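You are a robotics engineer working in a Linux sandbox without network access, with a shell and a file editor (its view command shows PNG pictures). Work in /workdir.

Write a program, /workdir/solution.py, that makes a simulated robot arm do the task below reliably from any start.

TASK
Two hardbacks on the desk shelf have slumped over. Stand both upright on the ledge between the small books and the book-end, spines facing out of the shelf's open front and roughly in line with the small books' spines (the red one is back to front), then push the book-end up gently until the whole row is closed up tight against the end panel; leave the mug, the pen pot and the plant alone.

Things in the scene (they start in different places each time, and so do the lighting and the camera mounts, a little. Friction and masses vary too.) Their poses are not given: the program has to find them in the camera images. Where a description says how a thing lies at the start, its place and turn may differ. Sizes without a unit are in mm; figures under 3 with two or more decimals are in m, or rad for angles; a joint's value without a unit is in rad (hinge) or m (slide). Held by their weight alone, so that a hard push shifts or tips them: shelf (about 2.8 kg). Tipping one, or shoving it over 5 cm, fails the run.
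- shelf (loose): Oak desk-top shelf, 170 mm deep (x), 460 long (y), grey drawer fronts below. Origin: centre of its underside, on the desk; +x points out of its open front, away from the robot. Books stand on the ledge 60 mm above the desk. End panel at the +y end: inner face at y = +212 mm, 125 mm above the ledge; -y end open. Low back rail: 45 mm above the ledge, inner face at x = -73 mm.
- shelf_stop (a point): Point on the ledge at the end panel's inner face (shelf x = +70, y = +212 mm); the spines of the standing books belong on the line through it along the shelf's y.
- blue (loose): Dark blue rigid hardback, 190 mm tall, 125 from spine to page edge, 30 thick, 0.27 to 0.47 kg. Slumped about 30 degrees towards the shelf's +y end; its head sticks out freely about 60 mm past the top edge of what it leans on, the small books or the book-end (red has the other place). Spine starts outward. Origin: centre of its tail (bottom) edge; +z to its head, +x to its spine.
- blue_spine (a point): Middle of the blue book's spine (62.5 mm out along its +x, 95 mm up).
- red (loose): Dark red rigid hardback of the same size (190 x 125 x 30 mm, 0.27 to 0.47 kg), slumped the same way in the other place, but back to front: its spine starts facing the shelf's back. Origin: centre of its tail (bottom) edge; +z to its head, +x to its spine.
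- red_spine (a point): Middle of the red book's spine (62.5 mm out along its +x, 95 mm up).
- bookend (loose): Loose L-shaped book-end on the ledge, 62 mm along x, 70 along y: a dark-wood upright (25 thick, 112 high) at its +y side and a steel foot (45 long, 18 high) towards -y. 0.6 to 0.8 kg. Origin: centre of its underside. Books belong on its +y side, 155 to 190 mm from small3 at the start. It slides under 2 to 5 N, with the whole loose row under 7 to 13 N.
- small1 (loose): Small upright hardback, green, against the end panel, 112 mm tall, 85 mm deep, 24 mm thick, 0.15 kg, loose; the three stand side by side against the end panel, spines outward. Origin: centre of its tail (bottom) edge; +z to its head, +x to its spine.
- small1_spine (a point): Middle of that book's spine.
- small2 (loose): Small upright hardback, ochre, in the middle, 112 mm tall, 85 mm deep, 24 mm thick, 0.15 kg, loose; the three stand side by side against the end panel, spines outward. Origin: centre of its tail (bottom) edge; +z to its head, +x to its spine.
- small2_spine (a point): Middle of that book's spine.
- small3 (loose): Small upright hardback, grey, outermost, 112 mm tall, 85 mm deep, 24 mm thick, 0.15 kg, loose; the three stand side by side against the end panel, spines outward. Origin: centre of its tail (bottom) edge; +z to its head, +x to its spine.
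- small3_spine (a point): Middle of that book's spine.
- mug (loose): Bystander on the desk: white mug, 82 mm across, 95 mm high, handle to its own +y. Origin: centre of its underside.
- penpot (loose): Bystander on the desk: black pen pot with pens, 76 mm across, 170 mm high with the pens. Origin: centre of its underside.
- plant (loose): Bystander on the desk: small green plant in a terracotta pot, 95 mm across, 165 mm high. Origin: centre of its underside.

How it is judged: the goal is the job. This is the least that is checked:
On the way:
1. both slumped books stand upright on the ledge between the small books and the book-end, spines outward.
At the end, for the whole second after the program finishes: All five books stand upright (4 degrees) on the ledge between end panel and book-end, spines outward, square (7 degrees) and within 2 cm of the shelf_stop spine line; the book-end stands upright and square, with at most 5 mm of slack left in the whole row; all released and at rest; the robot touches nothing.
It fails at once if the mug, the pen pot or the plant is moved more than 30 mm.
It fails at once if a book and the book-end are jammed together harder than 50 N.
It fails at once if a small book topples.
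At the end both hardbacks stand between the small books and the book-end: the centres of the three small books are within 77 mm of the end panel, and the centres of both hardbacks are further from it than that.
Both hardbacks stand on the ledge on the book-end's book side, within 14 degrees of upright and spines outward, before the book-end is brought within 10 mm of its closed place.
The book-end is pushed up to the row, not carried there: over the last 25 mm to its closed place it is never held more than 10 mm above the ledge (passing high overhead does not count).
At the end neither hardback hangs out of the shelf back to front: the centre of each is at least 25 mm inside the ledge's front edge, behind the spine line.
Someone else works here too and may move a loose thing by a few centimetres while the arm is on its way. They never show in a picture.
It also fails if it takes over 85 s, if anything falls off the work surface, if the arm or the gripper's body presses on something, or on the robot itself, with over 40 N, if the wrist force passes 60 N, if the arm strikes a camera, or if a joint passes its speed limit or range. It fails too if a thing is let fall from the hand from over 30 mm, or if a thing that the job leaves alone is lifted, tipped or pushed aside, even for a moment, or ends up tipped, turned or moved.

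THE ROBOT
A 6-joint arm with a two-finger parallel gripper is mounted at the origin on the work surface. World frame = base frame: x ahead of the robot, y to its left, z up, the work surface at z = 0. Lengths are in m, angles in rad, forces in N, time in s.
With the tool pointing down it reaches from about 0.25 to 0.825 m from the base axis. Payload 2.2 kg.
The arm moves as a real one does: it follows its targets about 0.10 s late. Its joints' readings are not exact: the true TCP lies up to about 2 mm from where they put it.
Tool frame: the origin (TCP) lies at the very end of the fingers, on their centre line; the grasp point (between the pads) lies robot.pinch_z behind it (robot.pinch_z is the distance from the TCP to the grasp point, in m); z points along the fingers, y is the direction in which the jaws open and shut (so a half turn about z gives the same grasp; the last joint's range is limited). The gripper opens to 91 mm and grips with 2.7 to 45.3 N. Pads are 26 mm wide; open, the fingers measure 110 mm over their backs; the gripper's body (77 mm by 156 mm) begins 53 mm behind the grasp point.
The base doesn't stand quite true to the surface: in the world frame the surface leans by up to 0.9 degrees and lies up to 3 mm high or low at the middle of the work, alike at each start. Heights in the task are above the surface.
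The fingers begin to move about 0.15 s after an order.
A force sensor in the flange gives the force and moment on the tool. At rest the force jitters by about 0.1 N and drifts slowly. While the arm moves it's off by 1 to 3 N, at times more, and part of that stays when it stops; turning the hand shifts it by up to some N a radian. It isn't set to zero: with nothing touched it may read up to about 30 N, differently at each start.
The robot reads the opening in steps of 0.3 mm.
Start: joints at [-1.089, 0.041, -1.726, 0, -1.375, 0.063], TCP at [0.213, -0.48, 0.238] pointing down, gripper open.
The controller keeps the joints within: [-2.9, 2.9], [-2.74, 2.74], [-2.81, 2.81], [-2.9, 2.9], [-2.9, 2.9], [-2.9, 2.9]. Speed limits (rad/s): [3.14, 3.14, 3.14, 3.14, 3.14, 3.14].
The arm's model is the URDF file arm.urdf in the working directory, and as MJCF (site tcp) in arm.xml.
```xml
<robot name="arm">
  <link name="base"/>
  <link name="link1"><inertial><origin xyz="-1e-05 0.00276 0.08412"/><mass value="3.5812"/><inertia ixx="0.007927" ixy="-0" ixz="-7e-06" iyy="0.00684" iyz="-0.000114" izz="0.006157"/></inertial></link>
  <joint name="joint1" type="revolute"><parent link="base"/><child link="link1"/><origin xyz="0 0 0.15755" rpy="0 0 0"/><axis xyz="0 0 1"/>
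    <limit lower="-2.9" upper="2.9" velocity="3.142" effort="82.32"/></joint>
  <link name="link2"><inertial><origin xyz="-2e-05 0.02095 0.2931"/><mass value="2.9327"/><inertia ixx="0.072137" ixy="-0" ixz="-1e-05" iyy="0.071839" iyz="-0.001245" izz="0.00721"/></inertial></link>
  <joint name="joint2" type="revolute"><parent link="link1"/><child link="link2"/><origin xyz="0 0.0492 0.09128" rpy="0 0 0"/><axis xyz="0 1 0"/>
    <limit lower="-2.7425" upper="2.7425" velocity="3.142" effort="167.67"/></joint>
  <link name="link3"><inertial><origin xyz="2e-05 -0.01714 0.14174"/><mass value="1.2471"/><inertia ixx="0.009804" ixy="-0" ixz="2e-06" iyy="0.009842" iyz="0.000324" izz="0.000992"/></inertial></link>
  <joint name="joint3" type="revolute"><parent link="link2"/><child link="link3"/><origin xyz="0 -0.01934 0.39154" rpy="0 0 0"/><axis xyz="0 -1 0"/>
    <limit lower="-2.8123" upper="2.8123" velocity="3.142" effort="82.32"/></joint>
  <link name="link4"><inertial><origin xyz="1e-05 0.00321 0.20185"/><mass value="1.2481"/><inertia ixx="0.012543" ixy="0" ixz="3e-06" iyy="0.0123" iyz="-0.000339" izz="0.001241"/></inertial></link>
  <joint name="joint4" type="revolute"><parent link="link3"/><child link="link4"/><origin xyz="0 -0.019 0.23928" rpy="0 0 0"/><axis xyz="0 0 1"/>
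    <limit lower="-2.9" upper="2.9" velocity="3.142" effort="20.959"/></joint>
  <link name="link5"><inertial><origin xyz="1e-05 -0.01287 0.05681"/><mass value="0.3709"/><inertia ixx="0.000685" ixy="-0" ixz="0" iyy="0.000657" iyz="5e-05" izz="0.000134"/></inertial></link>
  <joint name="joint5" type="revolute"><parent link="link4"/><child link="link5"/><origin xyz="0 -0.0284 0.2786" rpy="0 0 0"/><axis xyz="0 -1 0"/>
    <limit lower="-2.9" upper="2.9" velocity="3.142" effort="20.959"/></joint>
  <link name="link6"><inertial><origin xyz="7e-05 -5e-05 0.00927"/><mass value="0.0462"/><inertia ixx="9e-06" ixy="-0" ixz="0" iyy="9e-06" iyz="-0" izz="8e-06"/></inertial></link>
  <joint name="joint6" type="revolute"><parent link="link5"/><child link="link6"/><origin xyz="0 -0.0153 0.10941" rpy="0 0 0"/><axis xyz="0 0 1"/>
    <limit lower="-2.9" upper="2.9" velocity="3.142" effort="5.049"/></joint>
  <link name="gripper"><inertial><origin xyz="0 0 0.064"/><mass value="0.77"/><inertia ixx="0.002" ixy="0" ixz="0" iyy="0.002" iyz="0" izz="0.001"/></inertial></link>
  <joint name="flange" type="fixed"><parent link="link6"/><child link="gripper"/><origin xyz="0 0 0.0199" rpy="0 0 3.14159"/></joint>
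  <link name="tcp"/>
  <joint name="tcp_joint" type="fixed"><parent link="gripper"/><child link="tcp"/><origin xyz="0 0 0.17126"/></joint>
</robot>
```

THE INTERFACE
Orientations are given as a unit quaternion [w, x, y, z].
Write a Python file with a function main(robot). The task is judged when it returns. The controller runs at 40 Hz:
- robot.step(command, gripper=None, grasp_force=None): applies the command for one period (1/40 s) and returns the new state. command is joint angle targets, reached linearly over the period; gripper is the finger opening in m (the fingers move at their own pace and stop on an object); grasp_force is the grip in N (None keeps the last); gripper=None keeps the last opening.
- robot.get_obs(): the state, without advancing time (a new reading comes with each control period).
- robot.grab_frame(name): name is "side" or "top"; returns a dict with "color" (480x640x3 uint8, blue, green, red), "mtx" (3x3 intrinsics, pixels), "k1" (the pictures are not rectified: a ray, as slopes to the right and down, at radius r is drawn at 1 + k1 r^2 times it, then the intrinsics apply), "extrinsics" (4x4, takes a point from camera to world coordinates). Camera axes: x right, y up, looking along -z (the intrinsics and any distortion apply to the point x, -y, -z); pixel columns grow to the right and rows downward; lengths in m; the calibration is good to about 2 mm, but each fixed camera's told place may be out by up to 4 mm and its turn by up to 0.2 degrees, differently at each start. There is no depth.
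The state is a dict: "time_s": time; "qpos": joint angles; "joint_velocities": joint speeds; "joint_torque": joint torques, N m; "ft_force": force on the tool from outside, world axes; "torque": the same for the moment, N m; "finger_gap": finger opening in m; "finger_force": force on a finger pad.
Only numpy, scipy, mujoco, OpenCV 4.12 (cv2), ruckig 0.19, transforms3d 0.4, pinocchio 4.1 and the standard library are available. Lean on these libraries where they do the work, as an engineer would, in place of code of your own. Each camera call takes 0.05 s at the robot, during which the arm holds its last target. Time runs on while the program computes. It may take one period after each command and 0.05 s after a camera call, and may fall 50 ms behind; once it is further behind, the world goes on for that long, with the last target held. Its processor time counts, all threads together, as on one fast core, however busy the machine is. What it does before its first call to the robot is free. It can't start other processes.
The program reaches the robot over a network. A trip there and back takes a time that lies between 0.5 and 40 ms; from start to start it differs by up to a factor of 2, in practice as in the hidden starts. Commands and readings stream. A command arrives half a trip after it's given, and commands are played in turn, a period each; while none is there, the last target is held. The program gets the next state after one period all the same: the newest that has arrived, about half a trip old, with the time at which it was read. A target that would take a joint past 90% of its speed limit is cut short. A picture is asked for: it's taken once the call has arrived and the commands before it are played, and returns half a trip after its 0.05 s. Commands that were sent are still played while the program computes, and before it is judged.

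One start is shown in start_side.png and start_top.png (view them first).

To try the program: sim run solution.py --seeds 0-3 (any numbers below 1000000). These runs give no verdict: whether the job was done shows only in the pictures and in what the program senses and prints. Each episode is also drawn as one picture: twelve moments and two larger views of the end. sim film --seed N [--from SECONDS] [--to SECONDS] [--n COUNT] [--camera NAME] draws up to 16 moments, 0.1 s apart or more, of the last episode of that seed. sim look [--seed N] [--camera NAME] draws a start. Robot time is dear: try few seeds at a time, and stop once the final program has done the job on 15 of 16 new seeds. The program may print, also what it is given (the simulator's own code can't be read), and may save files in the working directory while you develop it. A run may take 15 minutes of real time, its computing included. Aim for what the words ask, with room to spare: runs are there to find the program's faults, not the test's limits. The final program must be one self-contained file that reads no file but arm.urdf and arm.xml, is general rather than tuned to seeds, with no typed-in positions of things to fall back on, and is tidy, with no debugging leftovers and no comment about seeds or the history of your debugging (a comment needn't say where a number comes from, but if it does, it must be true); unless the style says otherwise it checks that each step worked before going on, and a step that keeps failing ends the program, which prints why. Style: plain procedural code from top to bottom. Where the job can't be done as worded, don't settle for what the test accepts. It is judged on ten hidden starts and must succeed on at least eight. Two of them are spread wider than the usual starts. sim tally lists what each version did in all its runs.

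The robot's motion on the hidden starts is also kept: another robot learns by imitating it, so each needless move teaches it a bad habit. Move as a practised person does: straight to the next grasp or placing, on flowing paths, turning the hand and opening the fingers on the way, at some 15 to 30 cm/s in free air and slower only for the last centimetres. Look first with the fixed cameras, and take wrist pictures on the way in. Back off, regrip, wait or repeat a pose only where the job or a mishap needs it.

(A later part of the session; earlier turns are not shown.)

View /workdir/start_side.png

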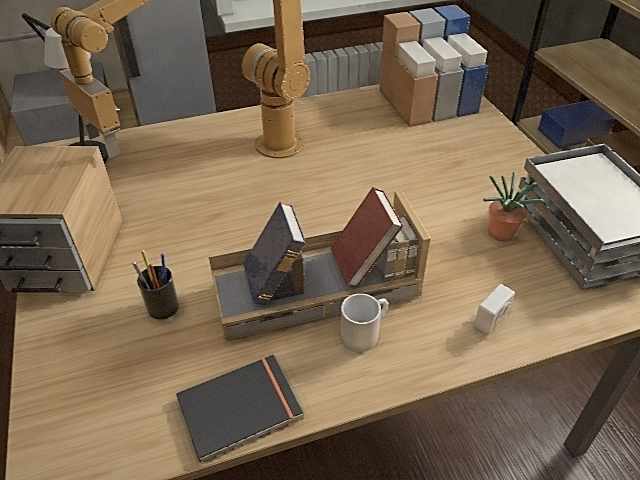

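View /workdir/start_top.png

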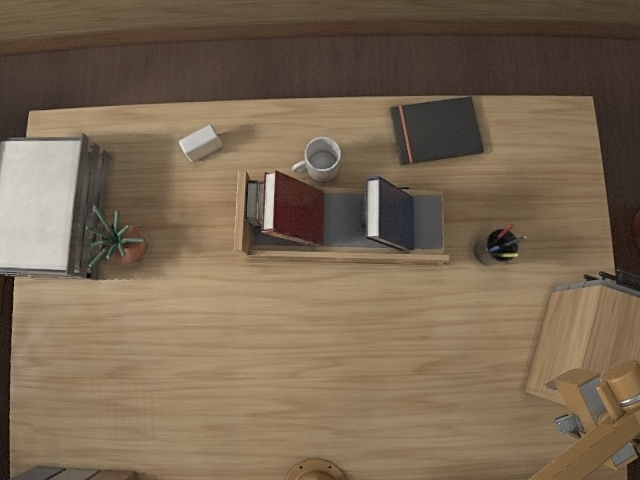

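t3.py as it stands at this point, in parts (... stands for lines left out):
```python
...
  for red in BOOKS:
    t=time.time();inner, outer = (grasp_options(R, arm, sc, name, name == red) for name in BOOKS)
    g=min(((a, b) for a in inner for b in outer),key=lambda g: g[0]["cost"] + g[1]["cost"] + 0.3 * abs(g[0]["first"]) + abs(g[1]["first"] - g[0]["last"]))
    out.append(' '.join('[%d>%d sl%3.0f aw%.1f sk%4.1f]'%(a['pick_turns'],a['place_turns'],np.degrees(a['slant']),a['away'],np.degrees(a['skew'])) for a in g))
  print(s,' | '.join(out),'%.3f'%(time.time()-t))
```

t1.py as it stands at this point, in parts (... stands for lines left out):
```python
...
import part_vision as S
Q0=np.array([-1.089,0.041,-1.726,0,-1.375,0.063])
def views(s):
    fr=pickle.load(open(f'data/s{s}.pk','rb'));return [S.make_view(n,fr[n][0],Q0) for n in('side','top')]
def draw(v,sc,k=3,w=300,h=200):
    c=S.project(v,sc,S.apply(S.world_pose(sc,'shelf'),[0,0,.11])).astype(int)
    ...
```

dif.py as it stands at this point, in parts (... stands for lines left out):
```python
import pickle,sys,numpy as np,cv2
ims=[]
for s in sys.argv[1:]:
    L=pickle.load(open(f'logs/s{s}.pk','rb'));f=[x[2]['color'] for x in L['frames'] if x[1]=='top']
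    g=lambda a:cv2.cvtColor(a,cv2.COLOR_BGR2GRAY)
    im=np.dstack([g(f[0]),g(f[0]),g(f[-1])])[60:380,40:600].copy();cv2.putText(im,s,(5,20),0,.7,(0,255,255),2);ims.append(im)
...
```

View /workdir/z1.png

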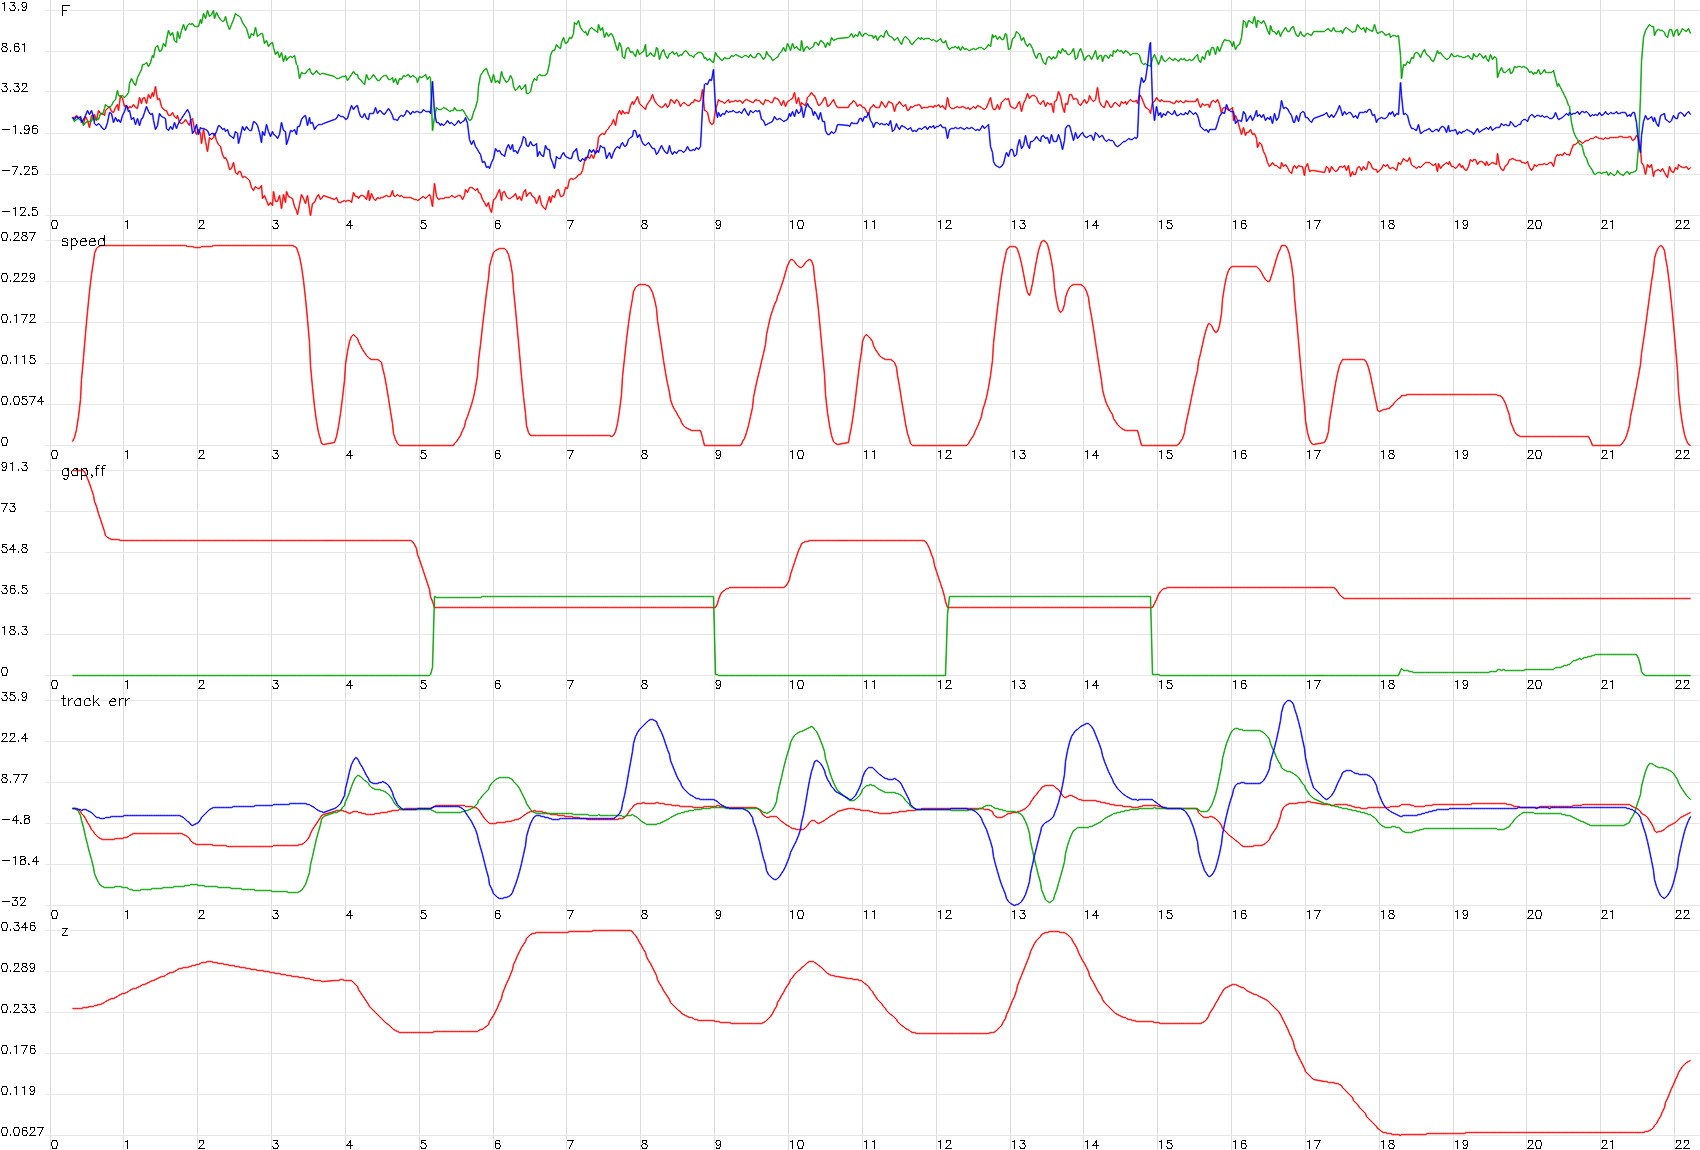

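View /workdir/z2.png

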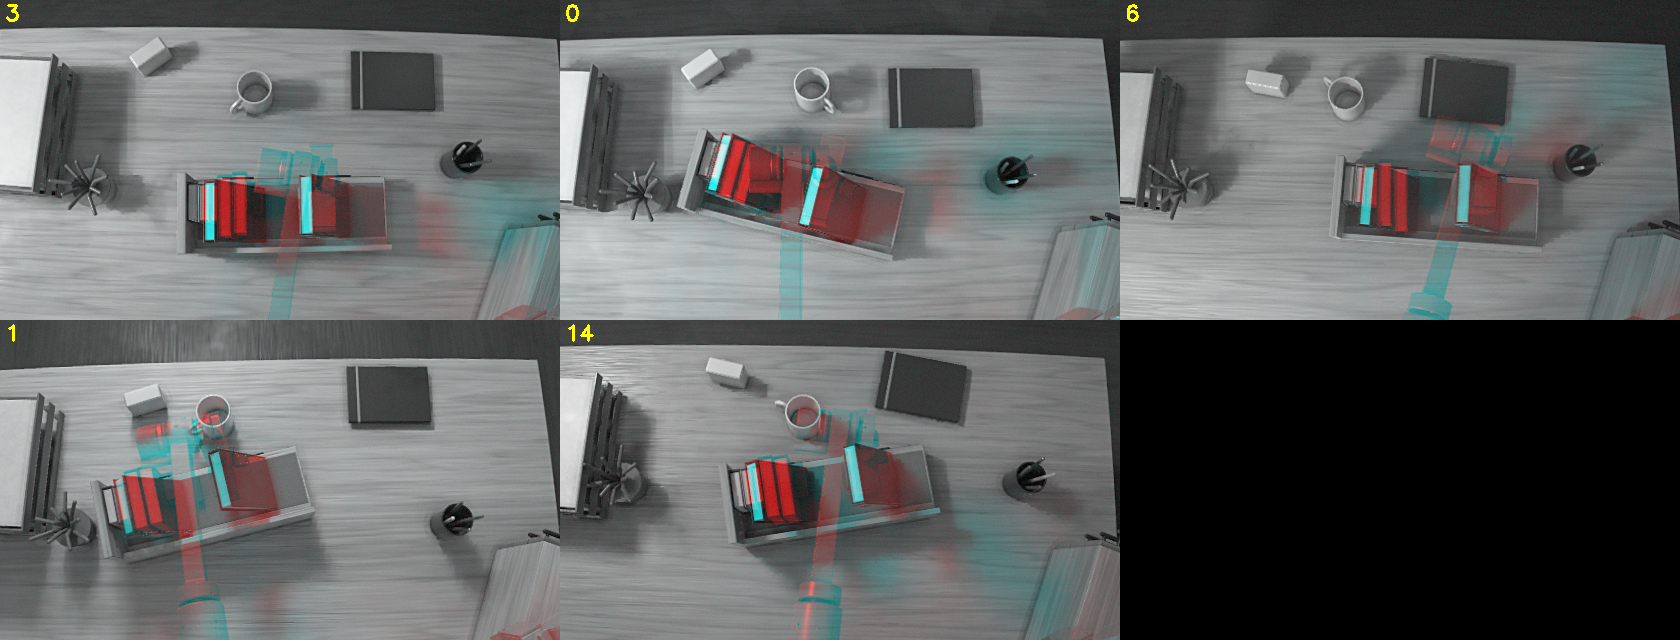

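```bash
cd /workdir; cat > solution.py <<'E'
"""Stand two slumped hardbacks up on a desk shelf and close the row with the book-end.

Poses come from fitting the edges of box models to both fixed cameras, and are checked again
before each grasp and the push. Each book is taken by its head and set down by feel. The
book-end is pushed by its foot until the force shows that the row is closed.
"""
import cv2
import mujoco
import numpy as np
from scipy.spatial.transform import Rotation

cv2.setNumThreads(1)

# Sizes (m). Things on the shelf are described in the shelf's frame.
LEDGE = 0.060
PANEL_Y = 0.212
SPINE_X = 0.070
BOOK_H, BOOK_D, BOOK_T = 0.190, 0.125, 0.030
SMALL_H, SMALL_D, SMALL_ROW = 0.112, 0.085, 3 * 0.024
END_H, END_W, END_L, END_T, FOOT_H = 0.112, 0.062, 0.070, 0.025, 0.018
SLUMP = np.radians(30)
ROW_X = SPINE_X - BOOK_D / 2                    # centre of a hardback that is in line
SMALL_Y = PANEL_Y - SMALL_ROW                   # free face of the small books
CLOSED_Y = SMALL_Y - 2 * BOOK_T - END_L / 2     # centre of the book-end with the row closed
BOOKS = ("inner book", "outer book")            # slumped on the small books, and on the book-end
INNER, OUTER = BOOKS

# Motion.
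PERIOD = 0.025
FAST, NEAR, CREEP = 0.28, 0.13, 0.02            # m/s
TILT_RATE, SPIN_RATE = 0.9, 2.1                 # rad/s
JOINT6_RANGE = 2.86
STANDOFF = 0.05                                 # fingertips to a book's head, for the last look
CARRY_LIFT = END_H + 0.024                      # a carried book's tail above the ledge
HALF_PAD = 0.013
OPEN, EASED, PUSHING = 0.064, 0.039, 0.032      # finger openings
GRIP, TOUCH, SQUEEZE = 35.0, 5.5, 17.5          # N
TRIES = 3

# Solid parts of each thing, as (lowest corner, highest corner).
BOOK_BOX = ((-BOOK_D / 2, -BOOK_T / 2, 0), (BOOK_D / 2, BOOK_T / 2, BOOK_H))
BOXES = {
    "shelf": [((-0.085, -0.230, 0), (0.085, 0.230, LEDGE)),
              ((-0.085, PANEL_Y, LEDGE), (0.085, 0.230, LEDGE + 0.125)),
              ((-0.085, -0.230, LEDGE), (-0.073, PANEL_Y, LEDGE + 0.045)),
              ((SPINE_X - SMALL_D, SMALL_Y, LEDGE), (SPINE_X, PANEL_Y, LEDGE + SMALL_H))],
    "book-end": [((-END_W / 2, END_L / 2 - END_T, 0), (END_W / 2, END_L / 2, END_H)),
                 ((-END_W / 2, -END_L / 2, 0), (END_W / 2, END_L / 2 - END_T, FOOT_H))],
    INNER: [BOOK_BOX],
    OUTER: [BOOK_BOX],
}

# How the colour (blue, green, red) changes on crossing an edge inwards.
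ANY, WHITER, GREYER, DARKER = (0, 0, 0), (0.6, 0.4, 0.2), (1.2, 0.3, -1.8), (-1.1, -0.7, -0.1)


class Failure(Exception):
    """The job cannot go on."""


# ---------------------------------------------------------------- geometry

def pose(position=(0, 0, 0), turn=(0, 0, 0)):
    """4x4 pose from a position and a rotation vector."""
    T, quat, R = np.eye(4), np.array([1.0, 0, 0, 0]), np.empty(9)
    mujoco.mju_quatIntegrate(quat, np.array(turn, float), 1.0)
    mujoco.mju_quat2Mat(R, quat)
    T[:3, :3], T[:3, 3] = R.reshape(3, 3), position
    return T


def apply(T, points):
    return np.asarray(points) @ T[:3, :3].T + T[:3, 3]


def on_ledge(x, y, yaw=0.0, lean=0.0):
    """Pose in the shelf's frame of a thing that stands on the ledge, leaning towards +y."""
    z = LEDGE + BOOK_T / 2 * abs(np.sin(lean))
    return pose((x, y, z), (0, 0, yaw)) @ pose(turn=(-lean, 0, 0))


def world_pose(scene, name):
    """The scene holds the desk's (height, roll, pitch) and each thing's (x, y, yaw[, lean])."""
    x, y, yaw = scene["shelf"]
    height, roll, pitch = scene["desk"]
    shelf = pose((x, y, height), (roll, pitch, 0)) @ pose(turn=(0, 0, yaw))
    return shelf if name == "shelf" else shelf @ on_ledge(*scene[name])


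def outline(corners, colour=ANY, closed=False, inside=None):
    """Rows of (point, direction, inward direction, colour change) along a polyline."""
    corners = np.array(corners, float)
    inside = corners.mean(axis=0) if inside is None else np.array(inside)
    rows = []
    for a, b in zip(corners, np.roll(corners, -1, axis=0) if closed else corners[1:]):
        length = np.linalg.norm(b - a)
        count = max(2, round(length / (0.008 if length < 0.2 else 0.016)))
        rows += [np.r_[a + (b - a) * (i + 0.5) / count, (b - a) / length, inside - (a + b) / 2, colour]
                 for i in range(count)]
    return rows


def edge_models():
    """The edges of each thing that show in the pictures."""
    # Shelf: the grey mat on the ledge, the drawer fronts, the end panel and the back rail.
    shelf = outline([(0.071, PANEL_Y, LEDGE), (0.071, -0.226, LEDGE),
                     (-0.054, -0.226, LEDGE), (-0.054, PANEL_Y, LEDGE)], GREYER)
    for near, far in ((0.006, 0.223), (-0.006, -0.223)):
        shelf += outline([(0.086, near, 0.005), (0.086, far, 0.005),
                          (0.086, far, 0.050), (0.086, near, 0.050)], GREYER, closed=True)
    top, rail = LEDGE + 0.125, LEDGE + 0.045
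    for y in (PANEL_Y, 0.230):
        shelf += outline([(0.085, y, LEDGE), (0.085, y, top), (-0.085, y, top)])
    shelf += outline([(-0.073, PANEL_Y, rail), (-0.073, -0.230, rail), (-0.073, -0.230, LEDGE)])

    # Hardback: the white page block at its head, and the two covers.
    x, y, z = BOOK_D / 2, BOOK_T / 2, BOOK_H
    book = outline([(i * (x - 0.005), j * (y - 0.0035), z - 0.0013)
                    for i, j in ((1, 1), (1, -1), (-1, -1), (-1, 1))], WHITER, closed=True)
    for j in (-y, y):
        book += outline([(x, j, z), (x, j, 0), (-x, j, 0), (-x, j, z)])

    # Book-end: the outlines of its upright and its foot.
    x, y, back = END_W / 2, END_L / 2, END_L / 2 - END_T
    upright, foot = (0, y - END_T / 2, END_H / 2), (0, 0, FOOT_H / 2)
    end = outline([(-x, y, END_H), (x, y, END_H), (x, y, 0)], DARKER, inside=upright)
    end += outline([(-x, y, END_H), (-x, back, END_H), (-x, back, FOOT_H)], DARKER, inside=upright)
    end += outline([(-x, back, FOOT_H), (-x, -y, FOOT_H), (-x, -y, 0), (x, -y, 0), (x, y, 0)],
                   DARKER, inside=foot)
    end += outline([(-x, back, END_H), (x, back, END_H), (x, back, FOOT_H)])
    end += outline([(x, back, END_H), (x, y, END_H)])
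    models = {"shelf": shelf, "book-end": end, INNER: book, OUTER: book}
    return {name: np.array(rows) for name, rows in models.items()}


def build_model():
    """The arm, with rough solids for it and for the things, to work out what hides what."""
    spec = mujoco.MjSpec.from_file("arm.xml")
    capsule, box = mujoco.mjtGeom.mjGEOM_CAPSULE, mujoco.mjtGeom.mjGEOM_BOX
    for link, ends, radius in (("link2", (0, 0, 0, 0, 0, 0.39), 0.07),
                               ("link3", (0, -0.02, 0, 0, -0.02, 0.2), 0.05),
                               ("link4", (0, 0, 0, 0, 0, 0.28), 0.028),
                               ("link5", (0, -0.025, 0, 0, 0.045, 0), 0.043),
                               ("link5", (0, -0.015, 0, 0, -0.015, 0.13), 0.033)):
        spec.body(link).add_geom(type=capsule, fromto=ends, size=(radius, 0, 0))
    for centre, half in (((0, 0, 0.054), (0.027, 0.08, 0.056)),
                         ((-0.05, 0, 0.065), (0.025, 0.025, 0.035)),
                         ((0, 0, 0.14), (0.016, 0.04, 0.034))):
        spec.body("gripper").add_geom(type=box, pos=centre, size=half)
    for name, boxes in BOXES.items():
        body = spec.worldbody.add_body(name=name, mocap=True)
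        for low, high in np.array(boxes):
            body.add_geom(type=box, pos=(low + high) / 2, size=(high - low) / 2 - 0.0005)
    return spec.compile()


EDGES = edge_models()
MODEL = build_model()
DATA = mujoco.MjData(MODEL)


# ---------------------------------------------------------------- seeing

def take_views(robot):
    views = []
    for name in ("side", "top"):
        frame = robot.grab_frame(name)
        views.append(dict(frame, name=name, joints=robot.get_obs()["qpos"],
                          image=frame["color"].astype(np.float32)))
    return views


def project(view, scene, points):
    """Pixels of world points, allowing for the fitted error in the camera's place."""
    T, K = view["extrinsics"], view["mtx"]
    local = (points - T[:3, 3] - scene[view["name"]]) @ (T[:3, :3] * (1, -1, -1))
    slope = local[..., :2] / local[..., 2:]
    slope *= 1 + view["k1"] * (slope[..., :1] ** 2 + slope[..., 1:] ** 2)
    return slope * (K[0, 0], K[1, 1]) + K[:2, 2]


def sample(view, pixels):
    return cv2.remap(view["image"], pixels.astype(np.float32), None, cv2.INTER_LINEAR,
                     borderMode=cv2.BORDER_REPLICATE)


def visible_edges(view, scene, name):
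    """A thing's unhidden edge points: their model rows, pixels and inward normals in the
    picture, and the pixels that each moves per metre along the world's axes."""
    DATA.qpos[:] = view["joints"]
    for other in BOXES:
        T, index = world_pose(scene, other), MODEL.body(other).mocapid[0]
        DATA.mocap_pos[index] = T[:3, 3]
        mujoco.mju_mat2Quat(DATA.mocap_quat[index], T[:3, :3].ravel())
    mujoco.mj_kinematics(MODEL, DATA)
    rows, T, eye = EDGES[name], world_pose(scene, name), view["extrinsics"][:3, 3].copy()
    points = apply(T, rows[:, :3])
    reach = np.linalg.norm(points - eye, axis=1)
    hit, geoms = np.zeros(len(rows)), np.zeros(len(rows), np.int32)
    mujoco.mj_multiRay(MODEL, DATA, eye, ((points - eye) / reach[:, None]).ravel(), None, 1, -1,
                       geoms, hit, None, len(rows), 10.0)
    pixels = project(view, scene, points)
    flow = np.stack([project(view, scene, points + 1e-4 * a) - pixels for a in np.eye(3)], 2) / 1e-4
    along = np.einsum("nij,nj->ni", flow, rows[:, 3:6] @ T[:3, :3].T)
    inward = np.einsum("nij,nj->ni", flow, rows[:, 6:9] @ T[:3, :3].T)
    length = np.linalg.norm(along, axis=1)
    normals = along[:, ::-1] * (1, -1) / length[:, None]
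    normals[(normals * inward).sum(axis=1) < 0] *= -1
    in_picture = ((pixels > 2) & (pixels < np.array(view["image"].shape[1::-1]) - 3)).all(axis=1)
    keep = ((hit < 0) | (hit > reach - 0.002)) & (length > 150) & in_picture
    return rows[keep], pixels[keep], normals[keep], flow[keep]


def edge_strength(change, rows):
    """How well the colour changes (point, trial, channel) suit each point's kind of edge."""
    colour = rows[:, 9:12].astype(np.float32)
    signed = np.einsum("ntc,nc->nt", change, colour)
    size = np.sqrt(np.einsum("ntc,ntc->nt", change, change))
    return np.where(colour.any(axis=1)[:, None], np.maximum(signed, 0), size)


def match_edges(view, scene, name, span):
    """Look up to `span` pixels across each visible edge point for the edge in the picture.
    Returns the points, their pixels across per metre moved, the offsets found and weights."""
    rows, pixels, normals, flow = visible_edges(view, scene, name)
    if not len(rows):
        return np.zeros((0, 3)), np.zeros((0, 3)), np.zeros(0), np.zeros(0)
    steps = np.arange(-span - 1, span + 1.1, 0.5)
    line = pixels[:, None] + steps[:, None] * normals[:, None]
    along = (normals[:, ::-1] * (1, -1))[:, None]
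    profile = sum(sample(view, line + k * along) for k in (-1.3, 0, 1.3)) / 3
    strength = edge_strength(profile[:, 4:] - profile[:, :-4], rows)
    steps = steps[2:-2]
    best = (strength * (1 - 0.5 * (steps / span) ** 2)).argmax(axis=1).clip(1, len(steps) - 2)
    a, b, c = (strength[np.arange(len(rows)), best + k] for k in (-1, 0, 1))
    offset = steps[best] + (0.25 * (a - c) / np.minimum(a - 2 * b + c, -1e-6)).clip(-0.5, 0.5)
    weight = ((b - 8) / 20).clip(0, 1) * (b >= 0.95 * np.maximum(a, c))
    return rows[:, :3], np.einsum("ni,nij->nj", normals, flow), offset, weight


def fit(scene, views, free, spans=(3, 2, 2)):
    """Robust Gauss-Newton fit of the `free` entries of the scene to the pictures.
    `free` maps each entry to its (expected value, spread). Returns each thing's support:
    the share of its visible edge points that lie on an edge in the pictures."""
    starts = dict(zip(free, np.cumsum([0] + [len(scene[key]) for key in free])))
    expected = np.concatenate([value for value, _ in free.values()])
    stiffness = np.concatenate([spread for _, spread in free.values()]) ** -2.0
    for span in spans:
        blocks, support = [], {}
        for name in (key for key in free if key in BOXES):
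            T = world_pose(scene, name)
            moves = {starts[key] + i: (world_pose({**scene, key: scene[key] + nudge}, name) - T) / 1e-5
                     for key in free if key in ("desk", "shelf", name)
                     for i, nudge in enumerate(1e-5 * np.eye(len(scene[key])))}
            on_edge = []
            for view in views:
                points, gain, offset, weight = match_edges(view, scene, name, span)
                J = np.zeros((len(points), len(expected)))
                for column, dT in moves.items():
                    J[:, column] = (gain * apply(dT, points)).sum(axis=1)
                if view["name"] in free:
                    J[:, starts[view["name"]] + np.arange(3)] = -gain
                blocks.append((J, offset, weight))
                on_edge.extend((weight > 0.1) & (abs(offset) < 1.2))
            support[name] = sum(on_edge) / max(len(on_edge), 20)
        J, offsets, weights = (np.concatenate(part) for part in zip(*blocks))
        now = np.concatenate([scene[key] for key in free])
        step = np.zeros(len(now))
        for scale in (span, span / 2, span / 3, span / 3):
            w = 0.3 * weights / (1 + ((offsets - J @ step) / scale) ** 2)
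            step = np.linalg.solve((J.T * w) @ J + np.diag(stiffness),
                                   (J.T * w) @ offsets + stiffness * (expected - now))
        for key in free:
            scene[key] = scene[key] + step[starts[key] + np.arange(len(scene[key]))]
    return support


def loose(scene, *names):
    """Weak priors that let the named things go wherever their edges are."""
    spread = np.array([0.02, 0.02, 0.1, 0.1])
    return {name: (scene[name], spread[:len(scene[name])]) for name in names}


def shift_scores(scene, views, name, shifts):
    """Mean edge strength under a thing's edges, for each (x, y) shift of the thing."""
    axes = np.eye(3)[:, :2] if name == "shelf" else world_pose(scene, "shelf")[:3, :2]
    score, count = np.zeros(len(shifts)), 10
    for view in views:
        rows, pixels, normals, flow = (a[::2] for a in visible_edges(view, scene, name))
        if len(rows):
            spots = (pixels[:, None] + shifts @ (flow @ axes).transpose(0, 2, 1)).astype(np.float32)
            across = 1.3 * normals[:, None].astype(np.float32)
            strength = edge_strength(sample(view, spots + across) - sample(view, spots - across), rows)
            score += (strength / (strength + 25)).sum(axis=0)
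            count += len(rows)
    return score / count


def search(scene, views, name, reach, turns=(0,), leans=(0,)):
    """Move a thing to where its edges fit best, within `reach` along x and y and over the
    given turns and changes of lean (degrees). It stays put unless that is clearly better."""
    ticks = [np.arange(-round(r / 0.003), round(r / 0.003) + 1) * 0.003 for r in reach]
    shifts = np.stack(np.meshgrid(*ticks), axis=2).reshape(-1, 2)
    best, place = 1.05 * shift_scores(scene, views, name, np.zeros((1, 2)))[0], scene[name]
    for turn in np.radians(turns):
        for lean in np.radians(leans):
            trial = scene[name] + np.array([0, 0, turn, lean])[:len(place)]
            score = shift_scores({**scene, name: trial}, views, name, shifts)
            if name in BOOKS:
                twin = scene[OUTER if name == INNER else INNER]
                score[abs(trial[1] + shifts[:, 1] - twin[1]) < 0.7 * BOOK_T] = 0
            if score.max() > best:
                trial[:2] += shifts[score.argmax()]
                best, place = score.max(), trial
    scene[name] = place


def find_heads(view, scene):
    """World (x, y, yaw) of the two slumped books' white page blocks, the inner one first."""
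    cell, height = 0.003, LEDGE + BOOK_H * np.cos(SLUMP) + BOOK_T / 2 * np.sin(SLUMP)
    x, y = np.mgrid[0.2:0.9:cell, -0.5:0.55:cell]
    blue, green, red = cv2.split(sample(view, project(view, scene, np.dstack([x, y, 0 * x + height]))))
    white_and_light = cv2.merge([2 * np.minimum(blue, red) - np.maximum(blue, red), green])
    size, found = x.shape[::-1], []
    for yaw in range(-36, 37, 4):
        turn = cv2.getRotationMatrix2D((size[0] / 2, size[1] / 2), yaw, 1)
        turned = cv2.warpAffine(white_and_light, turn, size, borderMode=cv2.BORDER_REPLICATE,
                                flags=cv2.WARP_INVERSE_MAP | cv2.INTER_LINEAR)
        # A white strip, with the dark cover on its -y side and no more white on its +y side.
        strips = cv2.blur(turned, (5, 39))
        score = strips[:, 8:-6, 0] - np.maximum(strips[:, :-14, 1], strips[:, 14:, 0])
        for _ in range(3):
            _, value, _, (j, i) = cv2.minMaxLoc(score)
            score[max(i - 30, 0):i + 30, max(j - 20, 0):j + 20] = -255
            column, row = turn @ (j + 8, i, 1)
            found.append((value, np.array([x[0, 0] + row * cell, y[0, 0] + column * cell, np.radians(yaw)])))
    pairs = []
    for value_a, a in found:
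        for value_b, b in found:
            dx, dy, twist = a - b
            if 0.13 < np.hypot(dx, dy) < 0.29 and abs(twist) < 0.25 and abs(np.arctan2(-dx, dy) - a[2]) < 0.35:
                pairs.append((value_a + value_b, (a, b)))
    if not pairs:
        raise Failure("the two slumped books are not to be seen")
    return max(pairs, key=lambda pair: pair[0])[1]


def put_books(scene, heads):
    """Set the slumped books in the shelf's frame from their heads, and the book-end under one."""
    to_shelf, overhang = np.linalg.inv(world_pose(scene, "shelf")), BOOK_H * np.sin(SLUMP)
    for name, head in zip(BOOKS, heads):
        x, y, _ = apply(to_shelf, (*head[:2], 0))
        yaw = head[2] - scene["shelf"][2]
        scene[name] = np.array([x + overhang * np.sin(yaw), y - overhang * np.cos(yaw), yaw, SLUMP])
    put_bookend(scene)


def put_bookend(scene):
    x, y, _, lean = scene[OUTER]
    rests_at = y + BOOK_T / 2 * np.cos(lean) + END_H * np.tan(lean)
    scene["book-end"] = np.array([x, rests_at + END_T - END_L / 2, 0.0])


def redness(scene, views, name):
    """Red less blue on the upper cover of a slumped book."""
    x, z = np.mgrid[-0.04:0.041:0.01, 0.03:0.16:0.01]
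    cover = apply(world_pose(scene, name), np.dstack([x, 0 * x - BOOK_T / 2, z]))
    colours = np.array([sample(view, project(view, scene, cover)) for view in views])
    return np.median(colours[..., 2] - colours[..., 0])


def survey(views):
    """Find everything from scratch, and the small errors in the cameras' places."""
    scene = {"desk": np.zeros(3), "side": np.zeros(3), "top": np.zeros(3)}
    heads = find_heads(views[1], scene)
    yaw = (heads[0][2] + heads[1][2]) / 2
    head_y = SMALL_Y - SMALL_H * np.tan(SLUMP) - BOOK_T / 2 * np.cos(SLUMP) + BOOK_H * np.sin(SLUMP)
    scene["shelf"] = np.r_[heads[0][:2] - head_y * np.array([-np.sin(yaw), np.cos(yaw)]), yaw]
    put_books(scene, heads)
    search(scene, views, "shelf", (0.039, 0.039), np.arange(-7.5, 8, 1.5))
    put_books(scene, heads)
    mounts = {"desk": (np.zeros(3), np.array([0.002, 0.008, 0.008])),
              "side": (np.zeros(3), np.full(3, 0.003)), "top": (np.zeros(3), np.full(3, 0.003))}
    support = fit(scene, views, {**mounts, **loose(scene, "shelf", *BOOKS)}, (5, 4, 3, 3, 2, 2))
    for name, share in support.items():
        if share < 0.5:
            raise Failure(f"the {name} cannot be made out")
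    put_bookend(scene)
    search(scene, views, "book-end", (0.048, 0.003))
    scene["reversed"] = max(BOOKS, key=lambda name: redness(scene, views, name))
    return scene


def update(scene, views, names):
    """Refit the named things, and search around for any that is not where it was."""
    for name in names:
        known = scene[name]
        support = fit(scene, views, loose(scene, name), (3, 2))[name]
        if support < 0.75 or np.linalg.norm(scene[name][:2] - known[:2]) > 0.004:
            near, scene[name] = scene[name], known
            if name in BOOKS:
                search(scene, views, name, (0.054, 0.054), leans=np.arange(-12, 13, 3))
                search(scene, views, name, (0.015, 0.015), np.arange(-12, 13, 3), (-2, 0, 2))
            else:
                search(scene, views, name, (0.06, 0.06), np.arange(-12, 13, 2 if name == "shelf" else 4))
            farther = fit(scene, views, loose(scene, name))[name]
            if farther <= support:
                scene[name] = near
            support = max(support, farther)
        if support < 0.45:
            raise Failure(f"the {name} cannot be made out; it may have fallen")


# ---------------------------------------------------------------- moving
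# The hand's coordinates are the grasp point (x, y, z), the roll, pitch and yaw of a frame
# whose z runs up the held book, and the slant of the fingers within the book's plane.

def hand_at(T, half_turns=0, slant=0.0):
    angles = Rotation.from_matrix(T[:3, :3]).as_euler("XYZ")
    return np.r_[T[:3, 3], angles + (0, 0, np.pi * half_turns), slant]


def shelf_hand(scene, position, yaw=0.0, lean=0.0, half_turns=0, slant=0.0):
    """The hand at a place in the shelf's frame, its height taken from the ledge."""
    T = pose(np.add(position, (0, 0, LEDGE)), (0, 0, yaw)) @ pose(turn=(-lean, 0, 0))
    return hand_at(world_pose(scene, "shelf") @ T, half_turns, slant)


def raised(hand, height):
    return hand + np.r_[0, 0, height, 0, 0, 0, 0]


def solve_joints(hand, joints, pinch):
    """Inverse kinematics by Newton steps from nearby joint angles; None if out of reach."""
    R = Rotation.from_euler("XYZ", hand[3:6]).as_matrix() @ pose(turn=(0, hand[6], 0))[:3, :3] * (1, -1, -1)
    target, joints, J = hand[:3] + pinch * R[:, 2], joints.copy(), np.zeros((6, 6))
    for _ in range(40):
        DATA.qpos[:] = joints
        mujoco.mj_kinematics(MODEL, DATA)
        twist = cv2.Rodrigues(R @ DATA.site_xmat[0].reshape(3, 3).T)[0].ravel()
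        error = np.r_[target - DATA.site_xpos[0], twist]
        if abs(error).max() < 2e-5:
            return joints
        mujoco.mj_comPos(MODEL, DATA)
        mujoco.mj_jacSite(MODEL, DATA, J[:3], J[3:], 0)
        step = np.linalg.solve(J.T @ J + 1e-6 * np.eye(6), J.T @ error)
        joints += step / max(1, abs(step).max() / 0.4)
    return None


def wake(robot):
    """The arm's state: its last reading, joint targets and hand coordinates, and how far
    the hand must rise to be clear of what it last let go of."""
    state = robot.get_obs()
    DATA.qpos[:] = state["qpos"]
    mujoco.mj_kinematics(MODEL, DATA)
    T = pose(DATA.site_xpos[0])
    T[:3, :3] = DATA.site_xmat[0].reshape(3, 3) * (1, -1, -1)
    return {"state": state, "joints": np.array(state["qpos"]), "rise": 0.0,
            "hand": hand_at(T @ pose((0, 0, robot.pinch_z)))}


def command(robot, arm, hand, gripper=None):
    """One control period towards the hand coordinates. Returns the force on the tool."""
    joints = solve_joints(hand, arm["joints"], robot.pinch_z)
    if joints is None:
        raise Failure("the shelf is out of the arm's reach")
    arm.update(hand=hand, joints=joints, state=robot.step(joints.clip(-2.88, 2.88), gripper, GRIP))
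    return np.array(arm["state"]["ft_force"])


def flowing_path(start, legs, blend=0.45):
    """Hand coordinates for each period along (waypoint, speed) legs. Averaging over `blend`
    seconds rounds the corners and eases the start and the stop."""
    points = np.array([start] + [point for point, _ in legs])
    spans = [max(np.linalg.norm(d[:3]) / speed, np.linalg.norm(d[[3, 4, 6]]) / TILT_RATE,
                 abs(d[5]) / SPIN_RATE, 1e-3) for d, (_, speed) in zip(np.diff(points, axis=0), legs)]
    times = np.r_[0, np.cumsum(spans)]
    window = np.hanning(round(blend / PERIOD) + 2)[1:-1]
    ticks = np.arange(2 - len(window), np.ceil(times[-1] / PERIOD) + len(window)) * PERIOD
    return np.column_stack([np.convolve(np.interp(ticks, times, column), window / window.sum(), "valid")
                            for column in points.T])


def bumped(forces, limit):
    """The sensor's offset shifts as the hand turns, so only a sudden change counts."""
    return len(forces) > 4 and np.linalg.norm(forces[-1] - np.mean(forces[-10:-3], axis=0)) > limit


def recoil(robot, arm, travelled):
    """Go back along the last part of a path, to take the load off what was hit."""
    for hand in travelled[::-2][:7]:
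        command(robot, arm, hand)


def follow(robot, arm, path, openings, limit):
    """Follow a path with a finger opening for each period. Returns False after a bump."""
    forces = []
    for i, (hand, opening) in enumerate(zip(path, openings)):
        forces.append(command(robot, arm, hand, opening))
        if bumped(forces, limit):
            recoil(robot, arm, path[:i + 1])
            return False
    return True


def travel(robot, arm, legs, opening):
    """Move the empty hand: first straight up if it is still round a book, then along the
    legs, setting the fingers on the way. Returns False after a bump."""
    start, rise = arm["hand"], arm["rise"]
    way_out = [(raised(start, rise / 2), NEAR), (raised(start, rise), FAST)] if rise else []
    path = flowing_path(start, way_out + legs)
    free = np.maximum.accumulate(path[:, 2]) >= start[2] + 0.6 * rise - 1e-6
    arrived = follow(robot, arm, path, np.where(free, opening, None), 15)
    arm["rise"] = 0.0 if arrived else 0.05
    return arrived


def work_fingers(robot, arm, opening, done):
    """Hold the arm still and move the fingers until `done(state)`. Returns whether it was."""
    for _ in range(round(1.2 / PERIOD)):
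        command(robot, arm, arm["hand"], opening)
        if done(arm["state"]):
            return True
    return False


# ---------------------------------------------------------------- the books

def stands(scene, name):
    """Whether a book is upright, in line and spine out on the book side of the book-end."""
    x, y, yaw, lean = scene[name]
    return (abs(lean) < np.radians(6) and abs(yaw) < np.radians(12) and abs(x - ROW_X) < 0.014
            and y > scene["book-end"][1] and scene["reversed"] != name)


def finger_room(scene, name):
    """The widest opening that keeps the fingers off the other hardback."""
    heads = [scene[book][1] + BOOK_H * np.sin(scene[book][3]) for book in BOOKS]
    gap = abs(heads[0] - heads[1]) - BOOK_T
    if gap < 0.015:
        raise Failure(f"the {name} is out of place, with no room for a finger beside it")
    return min(OPEN, BOOK_T + 2 * (gap - 0.012))


def pick_hand(scene, name, grasp, back=0.0):
    """The hand on a book's head, or `back` short of that. A leaning book is taken a little
    off centre, so that the jaws lift it off its support and do not press it down."""
    aside = -0.01 * np.sin(scene[name][3])
    T = world_pose(scene, name) @ pose((0, aside, grasp["height"] + back))
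    return hand_at(T, grasp["pick_turns"], grasp["slant"])


def place_hand(scene, grasp, lift=0.0, aside=0.0):
    """The hand with the book standing in its place, or lifted and moved along from there."""
    position = (ROW_X, grasp["y"] + aside, grasp["height"] + lift)
    return shelf_hand(scene, position, grasp["skew"], 0.0, grasp["place_turns"], grasp["slant"])


def standoff(robot, grasp):
    return BOOK_H - grasp["height"] + robot.pinch_z + STANDOFF


def grasp_options(robot, arm, scene, name):
    """Ways to take a book and set it down within the last joint's range, with their costs.
    A half turn nearly uses up that range, so the fingers may have to slant, or the book be
    set down nearer the book-end or a little askew (the push squares it)."""
    def joint6(hand):
        joints = solve_joints(hand, np.r_[scene["shelf"][2], arm["joints"][1:5], 0], robot.pinch_z)
        return np.nan if joints is None else joints[5]

    # The grasp is as deep as keeps the lower fingertip above what the book leans on.
    lean = abs(scene[name][3])
    lowest = (SMALL_H + 0.008 + 0.022 * np.sin(lean)) / np.cos(lean) + robot.pinch_z
    height = np.clip(lowest, BOOK_H - 0.022, BOOK_H - 0.005)
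    # The inner book goes a little clear of the small books; the outer leaves a finger's room.
    places = [SMALL_Y - 0.010 - BOOK_T / 2]
    if name == OUTER:
        if stands(scene, INNER):
            places = [min(places[0], scene[INNER][1] + 0.005)]
        nearest = places[0] - BOOK_T - 0.020
        farthest = scene["book-end"][1] + END_L / 2 + 0.024 + BOOK_T / 2
        places = np.linspace(nearest, min(nearest, farthest), 3)
    if scene["reversed"] == name:
        slants, turns = np.radians((0, -12, 12, -24, 24)), ((1, 0), (-1, 0), (0, 1), (0, -1))
    else:
        slants, turns, places = (0.0,), ((0, 0), (1, 1), (-1, -1)), places[:1]

    options = []
    for slant in slants:
        plain = {"height": height, "slant": slant, "skew": 0.0, "pick_turns": 0, "place_turns": 0}
        picks = np.array([joint6(pick_hand(scene, name, plain, back)) for back in (0, standoff(robot, plain))])
        for y in places:
            # Turning the book round reverses the slant of the fingers.
            place = joint6(place_hand(scene, dict(plain, y=y, slant=-slant)))
            for pick_turns, place_turns in turns:
                first, last = picks - np.pi * pick_turns, place - np.pi * place_turns
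                skew = last - np.clip(last, -JOINT6_RANGE, JOINT6_RANGE)
                if abs(first).max() < JOINT6_RANGE and abs(skew) < np.radians(10):
                    options.append({"height": height, "slant": slant * (-1) ** pick_turns, "y": y, "skew": skew,
                                    "pick_turns": pick_turns, "place_turns": place_turns,
                                    "first": first[0], "last": last,
                                    "cost": 15 * abs(slant) + 60 * (places[0] - y) + 100 * abs(skew)})
        if options and min(option["cost"] for option in options) == 0:
            break
    if not options:
        raise Failure(f"the arm has no way to take the {name} and set it down")
    return options


def choose_grasp(robot, arm, scene, name):
    """The cheapest way with a book, counting the hand's turning before it and after it."""
    later = grasp_options(robot, arm, scene, OUTER) if name == INNER and not stands(scene, OUTER) else []

    def cost(grasp):
        onward = min((other["cost"] + abs(other["first"] - grasp["last"]) for other in later), default=0)
        return grasp["cost"] + 0.4 * abs(grasp["first"] - arm["joints"][5]) + onward

    return min(grasp_options(robot, arm, scene, name), key=cost)


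def take_book(robot, arm, scene, name, grasp):
    """Slide the fingers over the book's head and close them. Returns what went wrong, if anything."""
    opening, back = finger_room(scene, name), standoff(robot, grasp)
    target = pick_hand(scene, name, grasp)
    legs = [(pick_hand(scene, name, grasp, back), FAST),
            (pick_hand(scene, name, grasp, back - STANDOFF + 0.01), 1.3 * NEAR), (target, NEAR)]
    path = flowing_path(arm["hand"], legs, 0.3)
    closing = np.linalg.norm(path[:, :3] - target[:3], axis=1) < 0.0005
    if not follow(robot, arm, path, np.where(closing, 0.0, opening), 9):
        trouble = "the fingers hit something on the way to the book"
    elif (work_fingers(robot, arm, 0.0, lambda state: state["finger_force"] > 0.7 * GRIP)
          and abs(arm["state"]["finger_gap"] - BOOK_T) < 0.004):
        return None
    else:
        trouble = "the fingers did not close on the book"
    work_fingers(robot, arm, opening, lambda state: state["finger_gap"] > opening - 0.003)
    travel(robot, arm, [(legs[0][0], NEAR)], opening)
    return trouble


def carry_legs(scene, name, grasp):
    """From the grasp to above the book's place. The book is righted as it rises, and goes
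    higher than its neighbours only to pass the book-end or to be turned round."""
    to_shelf = np.linalg.inv(world_pose(scene, "shelf"))
    x, y, z = apply(to_shelf, pick_hand(scene, name, grasp)[:3]) - (0, 0, LEDGE)
    _, tail_y, yaw, lean = scene[name]
    high = grasp["height"] + CARRY_LIFT

    def via(y, z, lean):
        return shelf_hand(scene, (x, y, z), yaw, lean, grasp["pick_turns"], grasp["slant"])

    legs = [(via(y - 0.006 * np.sin(lean), z + 0.014, lean), 0.08)]
    if tail_y < scene["book-end"][1]:
        room = np.clip(grasp["y"] - 0.04, 0, 0.02) if scene["reversed"] == name else 0.012
        legs += [(via(y, high - 0.006, lean / 2), FAST), (place_hand(scene, grasp, CARRY_LIFT, -room), FAST)]
    elif scene["reversed"] == name:
        legs += [(via(grasp["y"] - 0.03, high - 0.006, lean / 3), FAST),
                 (place_hand(scene, grasp, CARRY_LIFT, -0.015), FAST)]
    return legs


def lower_book(robot, arm, scene, grasp, legs):
    """Carry the book along the legs and lower it into its place. Returns whether it was felt
    to meet the ledge there."""
    path = flowing_path(arm["hand"], legs + [(place_hand(scene, grasp, 0.022), 0.8 * FAST),
                                             (place_hand(scene, grasp, 0.006), 0.06),
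                                             (place_hand(scene, grasp, -0.012), CREEP)])
    feeling = np.flatnonzero(path[:, 2] > place_hand(scene, grasp, 0.009)[2])[-1]
    forces = []
    for i, hand in enumerate(path):
        forces.append(command(robot, arm, hand))
        if arm["state"]["finger_gap"] < BOOK_T - 0.008:
            raise Failure("the book slipped out of the fingers")
        if i > feeling and forces[-1][2] - np.median(forces[max(feeling - 5, 0):feeling + 1], axis=0)[2] > TOUCH:
            return True
        if bumped(forces, 15):
            recoil(robot, arm, path[:i + 1])
            break
    return False


def stand_book(robot, arm, scene, name):
    """Stand one hardback in its place. Returns what went wrong, if anything."""
    other = OUTER if name == INNER else INNER
    grasp = choose_grasp(robot, arm, scene, name)
    above = pick_hand(scene, name, grasp, standoff(robot, grasp))
    legs = [(above, FAST)]
    if np.linalg.norm(above[:2] - arm["hand"][:2]) > 0.03:
        midway = (above + arm["hand"]) / 2
        legs.insert(0, (raised(midway, above[2] + 0.025 - midway[2]), FAST))
    if not travel(robot, arm, legs, finger_room(scene, name)):
        return "the hand hit something on its way"

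    update(scene, take_views(robot), ("shelf", name, "book-end", other))
    if next_step(scene) != name:
        return None
    if abs(pick_hand(scene, name, grasp, standoff(robot, grasp)) - above)[:3].max() > 0.003 or name == OUTER:
        grasp = choose_grasp(robot, arm, scene, name)
    trouble = take_book(robot, arm, scene, name, grasp)
    if trouble:
        return trouble

    legs = carry_legs(scene, name, grasp)
    for _ in range(TRIES):
        if lower_book(robot, arm, scene, grasp, legs):
            break
        clear = place_hand(scene, grasp, CARRY_LIFT)[2] - arm["hand"][2]
        for hand in flowing_path(arm["hand"], [(raised(arm["hand"], clear), NEAR)]):
            command(robot, arm, hand)
        update(scene, take_views(robot), ("shelf",))
        legs = [(place_hand(scene, grasp, CARRY_LIFT), NEAR)]
    else:
        raise Failure(f"the {name} does not come down onto the ledge")
    if not work_fingers(robot, arm, EASED, lambda state: state["finger_gap"] > BOOK_T + 0.004):
        raise Failure(f"the fingers do not let go of the {name}")
    arm["rise"] = 0.065
    scene[name] = np.array([ROW_X, grasp["y"], grasp["skew"], 0.0])
    if scene["reversed"] == name:
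        scene["reversed"] = None
    return None


# ---------------------------------------------------------------- the book-end

def row_closed(scene):
    askew = max(abs(scene[name][2]) for name in ("book-end",) + BOOKS)
    leaning = max(abs(scene[name][3]) for name in BOOKS)
    return scene["book-end"][1] > CLOSED_Y - 0.0035 and askew < np.radians(5) and leaning < np.radians(3)


def push_hand(robot, scene, x, y, tips):
    """Both fingers side by side against the foot of a book-end at (x, y), their tips this high
    above the ledge. The bracket on the hand's side points away from the books."""
    return shelf_hand(scene, (x, y - END_L / 2 - HALF_PAD, tips + robot.pinch_z), np.pi / 2)


def push_bookend(robot, arm, scene):
    """Push the book-end along by its foot, low down so that it cannot tip, until the row
    resists. Returns what went wrong, if anything."""
    x, y, yaw = scene["book-end"]
    behind, tips = y - 0.014 - END_W / 2 * abs(np.sin(yaw)), 0.008
    slowing = max(CLOSED_Y - 0.007, y)
    meeting = np.clip(scene[OUTER][1] - BOOK_T / 2 - END_L / 2, y, slowing)
    # Until it meets a book it is steered to cover the book's middle, or it would turn the book.
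    steer = np.clip(x, ROW_X - 0.018, ROW_X + 0.018) - x
    aim = x + np.clip(steer, -0.25 * (meeting - y), 0.25 * (meeting - y))
    way = [(x, behind, 0.05, FAST), (x, behind, 0.02, NEAR), (x, behind + 0.004, tips, 0.06), (x, y, tips, 0.05),
           (aim, meeting, tips, 0.08), (aim, slowing, tips, 0.06), (aim, CLOSED_Y + 0.014, tips, CREEP)]
    path = flowing_path(arm["hand"], [(push_hand(robot, scene, *at), speed) for *at, speed in way], 0.3)
    along = world_pose(scene, "shelf")[:3, 1]
    forces = []
    for i, hand in enumerate(path):
        forces.append(command(robot, arm, hand))
        load = forces[-1] - np.median(forces[:12], axis=0)
        if load[2] > 12:
            recoil(robot, arm, path[:i + 1])
            return "the fingers came down on something"
        if -load @ along > SQUEEZE:
            break
    return None


def close_row(robot, arm, scene):
    """Push the row closed and back away. Returns what went wrong, if anything."""
    x, y, _ = scene["book-end"]
    legs = [(push_hand(robot, scene, x, y - 0.02, 0.085), FAST)]
    if arm["rise"]:
        legs.insert(0, (push_hand(robot, scene, x, y + 0.01, 0.18), FAST))
    if not travel(robot, arm, legs, PUSHING):
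        return "the hand hit something on its way"
    update(scene, take_views(robot), ("shelf", "book-end", OUTER, INNER))
    if next_step(scene) != "row":
        return None

    trouble = push_bookend(robot, arm, scene)
    x, y, z = apply(np.linalg.inv(world_pose(scene, "shelf")), arm["hand"][:3])
    y = min(y + HALF_PAD + END_L / 2, CLOSED_Y)
    legs = [(push_hand(robot, scene, x, y - 0.012, z - LEDGE - robot.pinch_z + 0.003), 0.08),
            (push_hand(robot, scene, x, y - 0.04, 0.1), FAST)]
    for hand in flowing_path(arm["hand"], legs, 0.35):
        command(robot, arm, hand)
    if not trouble:
        scene["book-end"] = np.array([x, y, 0.0])
        for k, name in enumerate((OUTER, INNER)):
            scene[name] = np.array([scene[name][0], max(scene[name][1], y + END_L / 2 + (k + 0.5) * BOOK_T), 0, 0])
    update(scene, take_views(robot), ("shelf", "book-end", OUTER, INNER))
    return trouble or (None if row_closed(scene) else "the row is not closed up square after the push")


# ---------------------------------------------------------------- the job

def next_step(scene):
    """What is left to do: a book to stand, the row to close, or nothing."""
    for name in BOOKS:
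        if not stands(scene, name):
            return name
    return None if row_closed(scene) else "row"


def main(robot):
    try:
        arm = wake(robot)
        scene = survey(take_views(robot))
        tried, trouble = [], None
        while step := next_step(scene):
            if tried.count(step) == TRIES:
                raise Failure(f"gave up on the {step}: {trouble or 'it does not stay in place'}")
            tried.append(step)
            trouble = close_row(robot, arm, scene) if step == "row" else stand_book(robot, arm, scene, step)
            if trouble:
                print(f"Trouble with the {step}: {trouble}.")
        print("Done: both hardbacks stand in line and the row is closed.")
    except Failure as why:
        print(f"Stopped: {why}.")
E
cat > t1.py <<'E'
import sys,pickle,time,numpy as np,cv2
import solution as S
Q0=np.array([-1.089,0.041,-1.726,0,-1.375,0.063])
def mv(n,f,q): return dict(f,name=n,joints=q,image=f['color'].astype(np.float32))
def views(s):
    fr=pickle.load(open(f'data/s{s}.pk','rb'));return [mv(n,fr[n][0],Q0) for n in('side','top')]
def draw(v,sc,k=3,w=300,h=200):
    c=S.project(v,sc,S.apply(S.world_pose(sc,'shelf'),[0,0,.11])).astype(int)
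    x0,y0=np.clip(c[0]-w//2,0,640-w),np.clip(c[1]-h//2,0,480-h)
    im=cv2.resize(v['color'][y0:y0+h,x0:x0+w],None,fx=k,fy=k,interpolation=cv2.INTER_CUBIC)
    for n,col in zip(S.BOXES,[(0,255,0),(0,255,255),(255,0,255),(255,255,0)]):
        for p in S.visible_edges(v,sc,n)[1]: cv2.circle(im,tuple(np.round(((p-[x0,y0]+.5)*k-.5)*16).astype(int)),20,col,-1,cv2.LINE_AA,4)
    return im
def show(sc): return ' '.join(k[:3]+str(np.round(sc[k]*([1000,1000,57.3,57.3][:len(sc[k])]),1).tolist()).replace(' ','') for k in S.BOXES)
if __name__=='__main__':
  out=[]
  for s in range(24):
    v=views(s);t=time.process_time();sc=S.survey(v);t=time.process_time()-t;out.append(sc)
    print(s,'%.2f'%t,show(sc),sc['reversed'],np.round(list(S.fit(dict(sc),v,S.loose(sc,*S.BOXES)).values()),2))
  pickle.dump(out,open('scenes.pk','wb'))
E
cat > t4.py <<'E'
# replay the looks of the first logged runs: support at the true pose, and recovery from made-up displacements
import sys,pickle,time,numpy as np,t1
S=t1.S;rng=np.random.default_rng(0)
names={'bookend':'book-end','inner':S.INNER,'outer':S.OUTER}
bad=tot=0
for s in sys.argv[1:]:
    L=pickle.load(open(f'logs/s{s}.pk','rb'))
    for k,(i,nf,a) in enumerate([e for e in L['ev'] if e[2][0]=='look']):
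        v=[t1.mv(n,f,q) for _,n,f,q in L['frames'][nf-2:nf]]
        sc={names.get(n,n):x for n,x in a[1].items()}
        sup0=S.fit(dict(sc),v,S.loose(sc,*S.BOXES),(3,2))
        t=time.process_time();S.update(sc,v,list(S.BOXES));t=time.process_time()-t
        print(s,k,'%.2f'%t,t1.show(sc),np.round(list(sup0.values()),2),np.round(list(S.fit(dict(sc),v,S.loose(sc,*S.BOXES),(3,2)).values()),2))
        for n in S.BOXES:
          for r in range(3):
            an=rng.uniform(0,6.28);d=np.r_[rng.uniform(.015,.05)*np.array([np.cos(an),np.sin(an)]),np.radians(rng.uniform(-8,8)),np.radians(rng.uniform(-6,6)) if n in S.BOOKS and sc[n][3]>.2 else 0][:len(sc[n])]
            if k>=2 and n!='shelf': d[1]=d[1]*(k==2)*.4
            p=dict(sc);p[n]=sc[n]+d;tot+=1
            try: S.update(p,v,[n]);e=p[n]-sc[n]
            except S.Failure: e=d*np.nan
            if not(abs(e[:2]).max()<.004 and abs(e[2:]).max()<.06): bad+=1;print('    MISS',n,np.round(d*[1e3,1e3,57,57][:len(d)]),np.round(e*[1e3,1e3,57,57][:len(d)]))
print(bad,'of',tot)
E
export OMP_NUM_THREADS=1 OPENBLAS_NUM_THREADS=1; python3 t1.py; python3 t4.py 0 1 3 6 14
```

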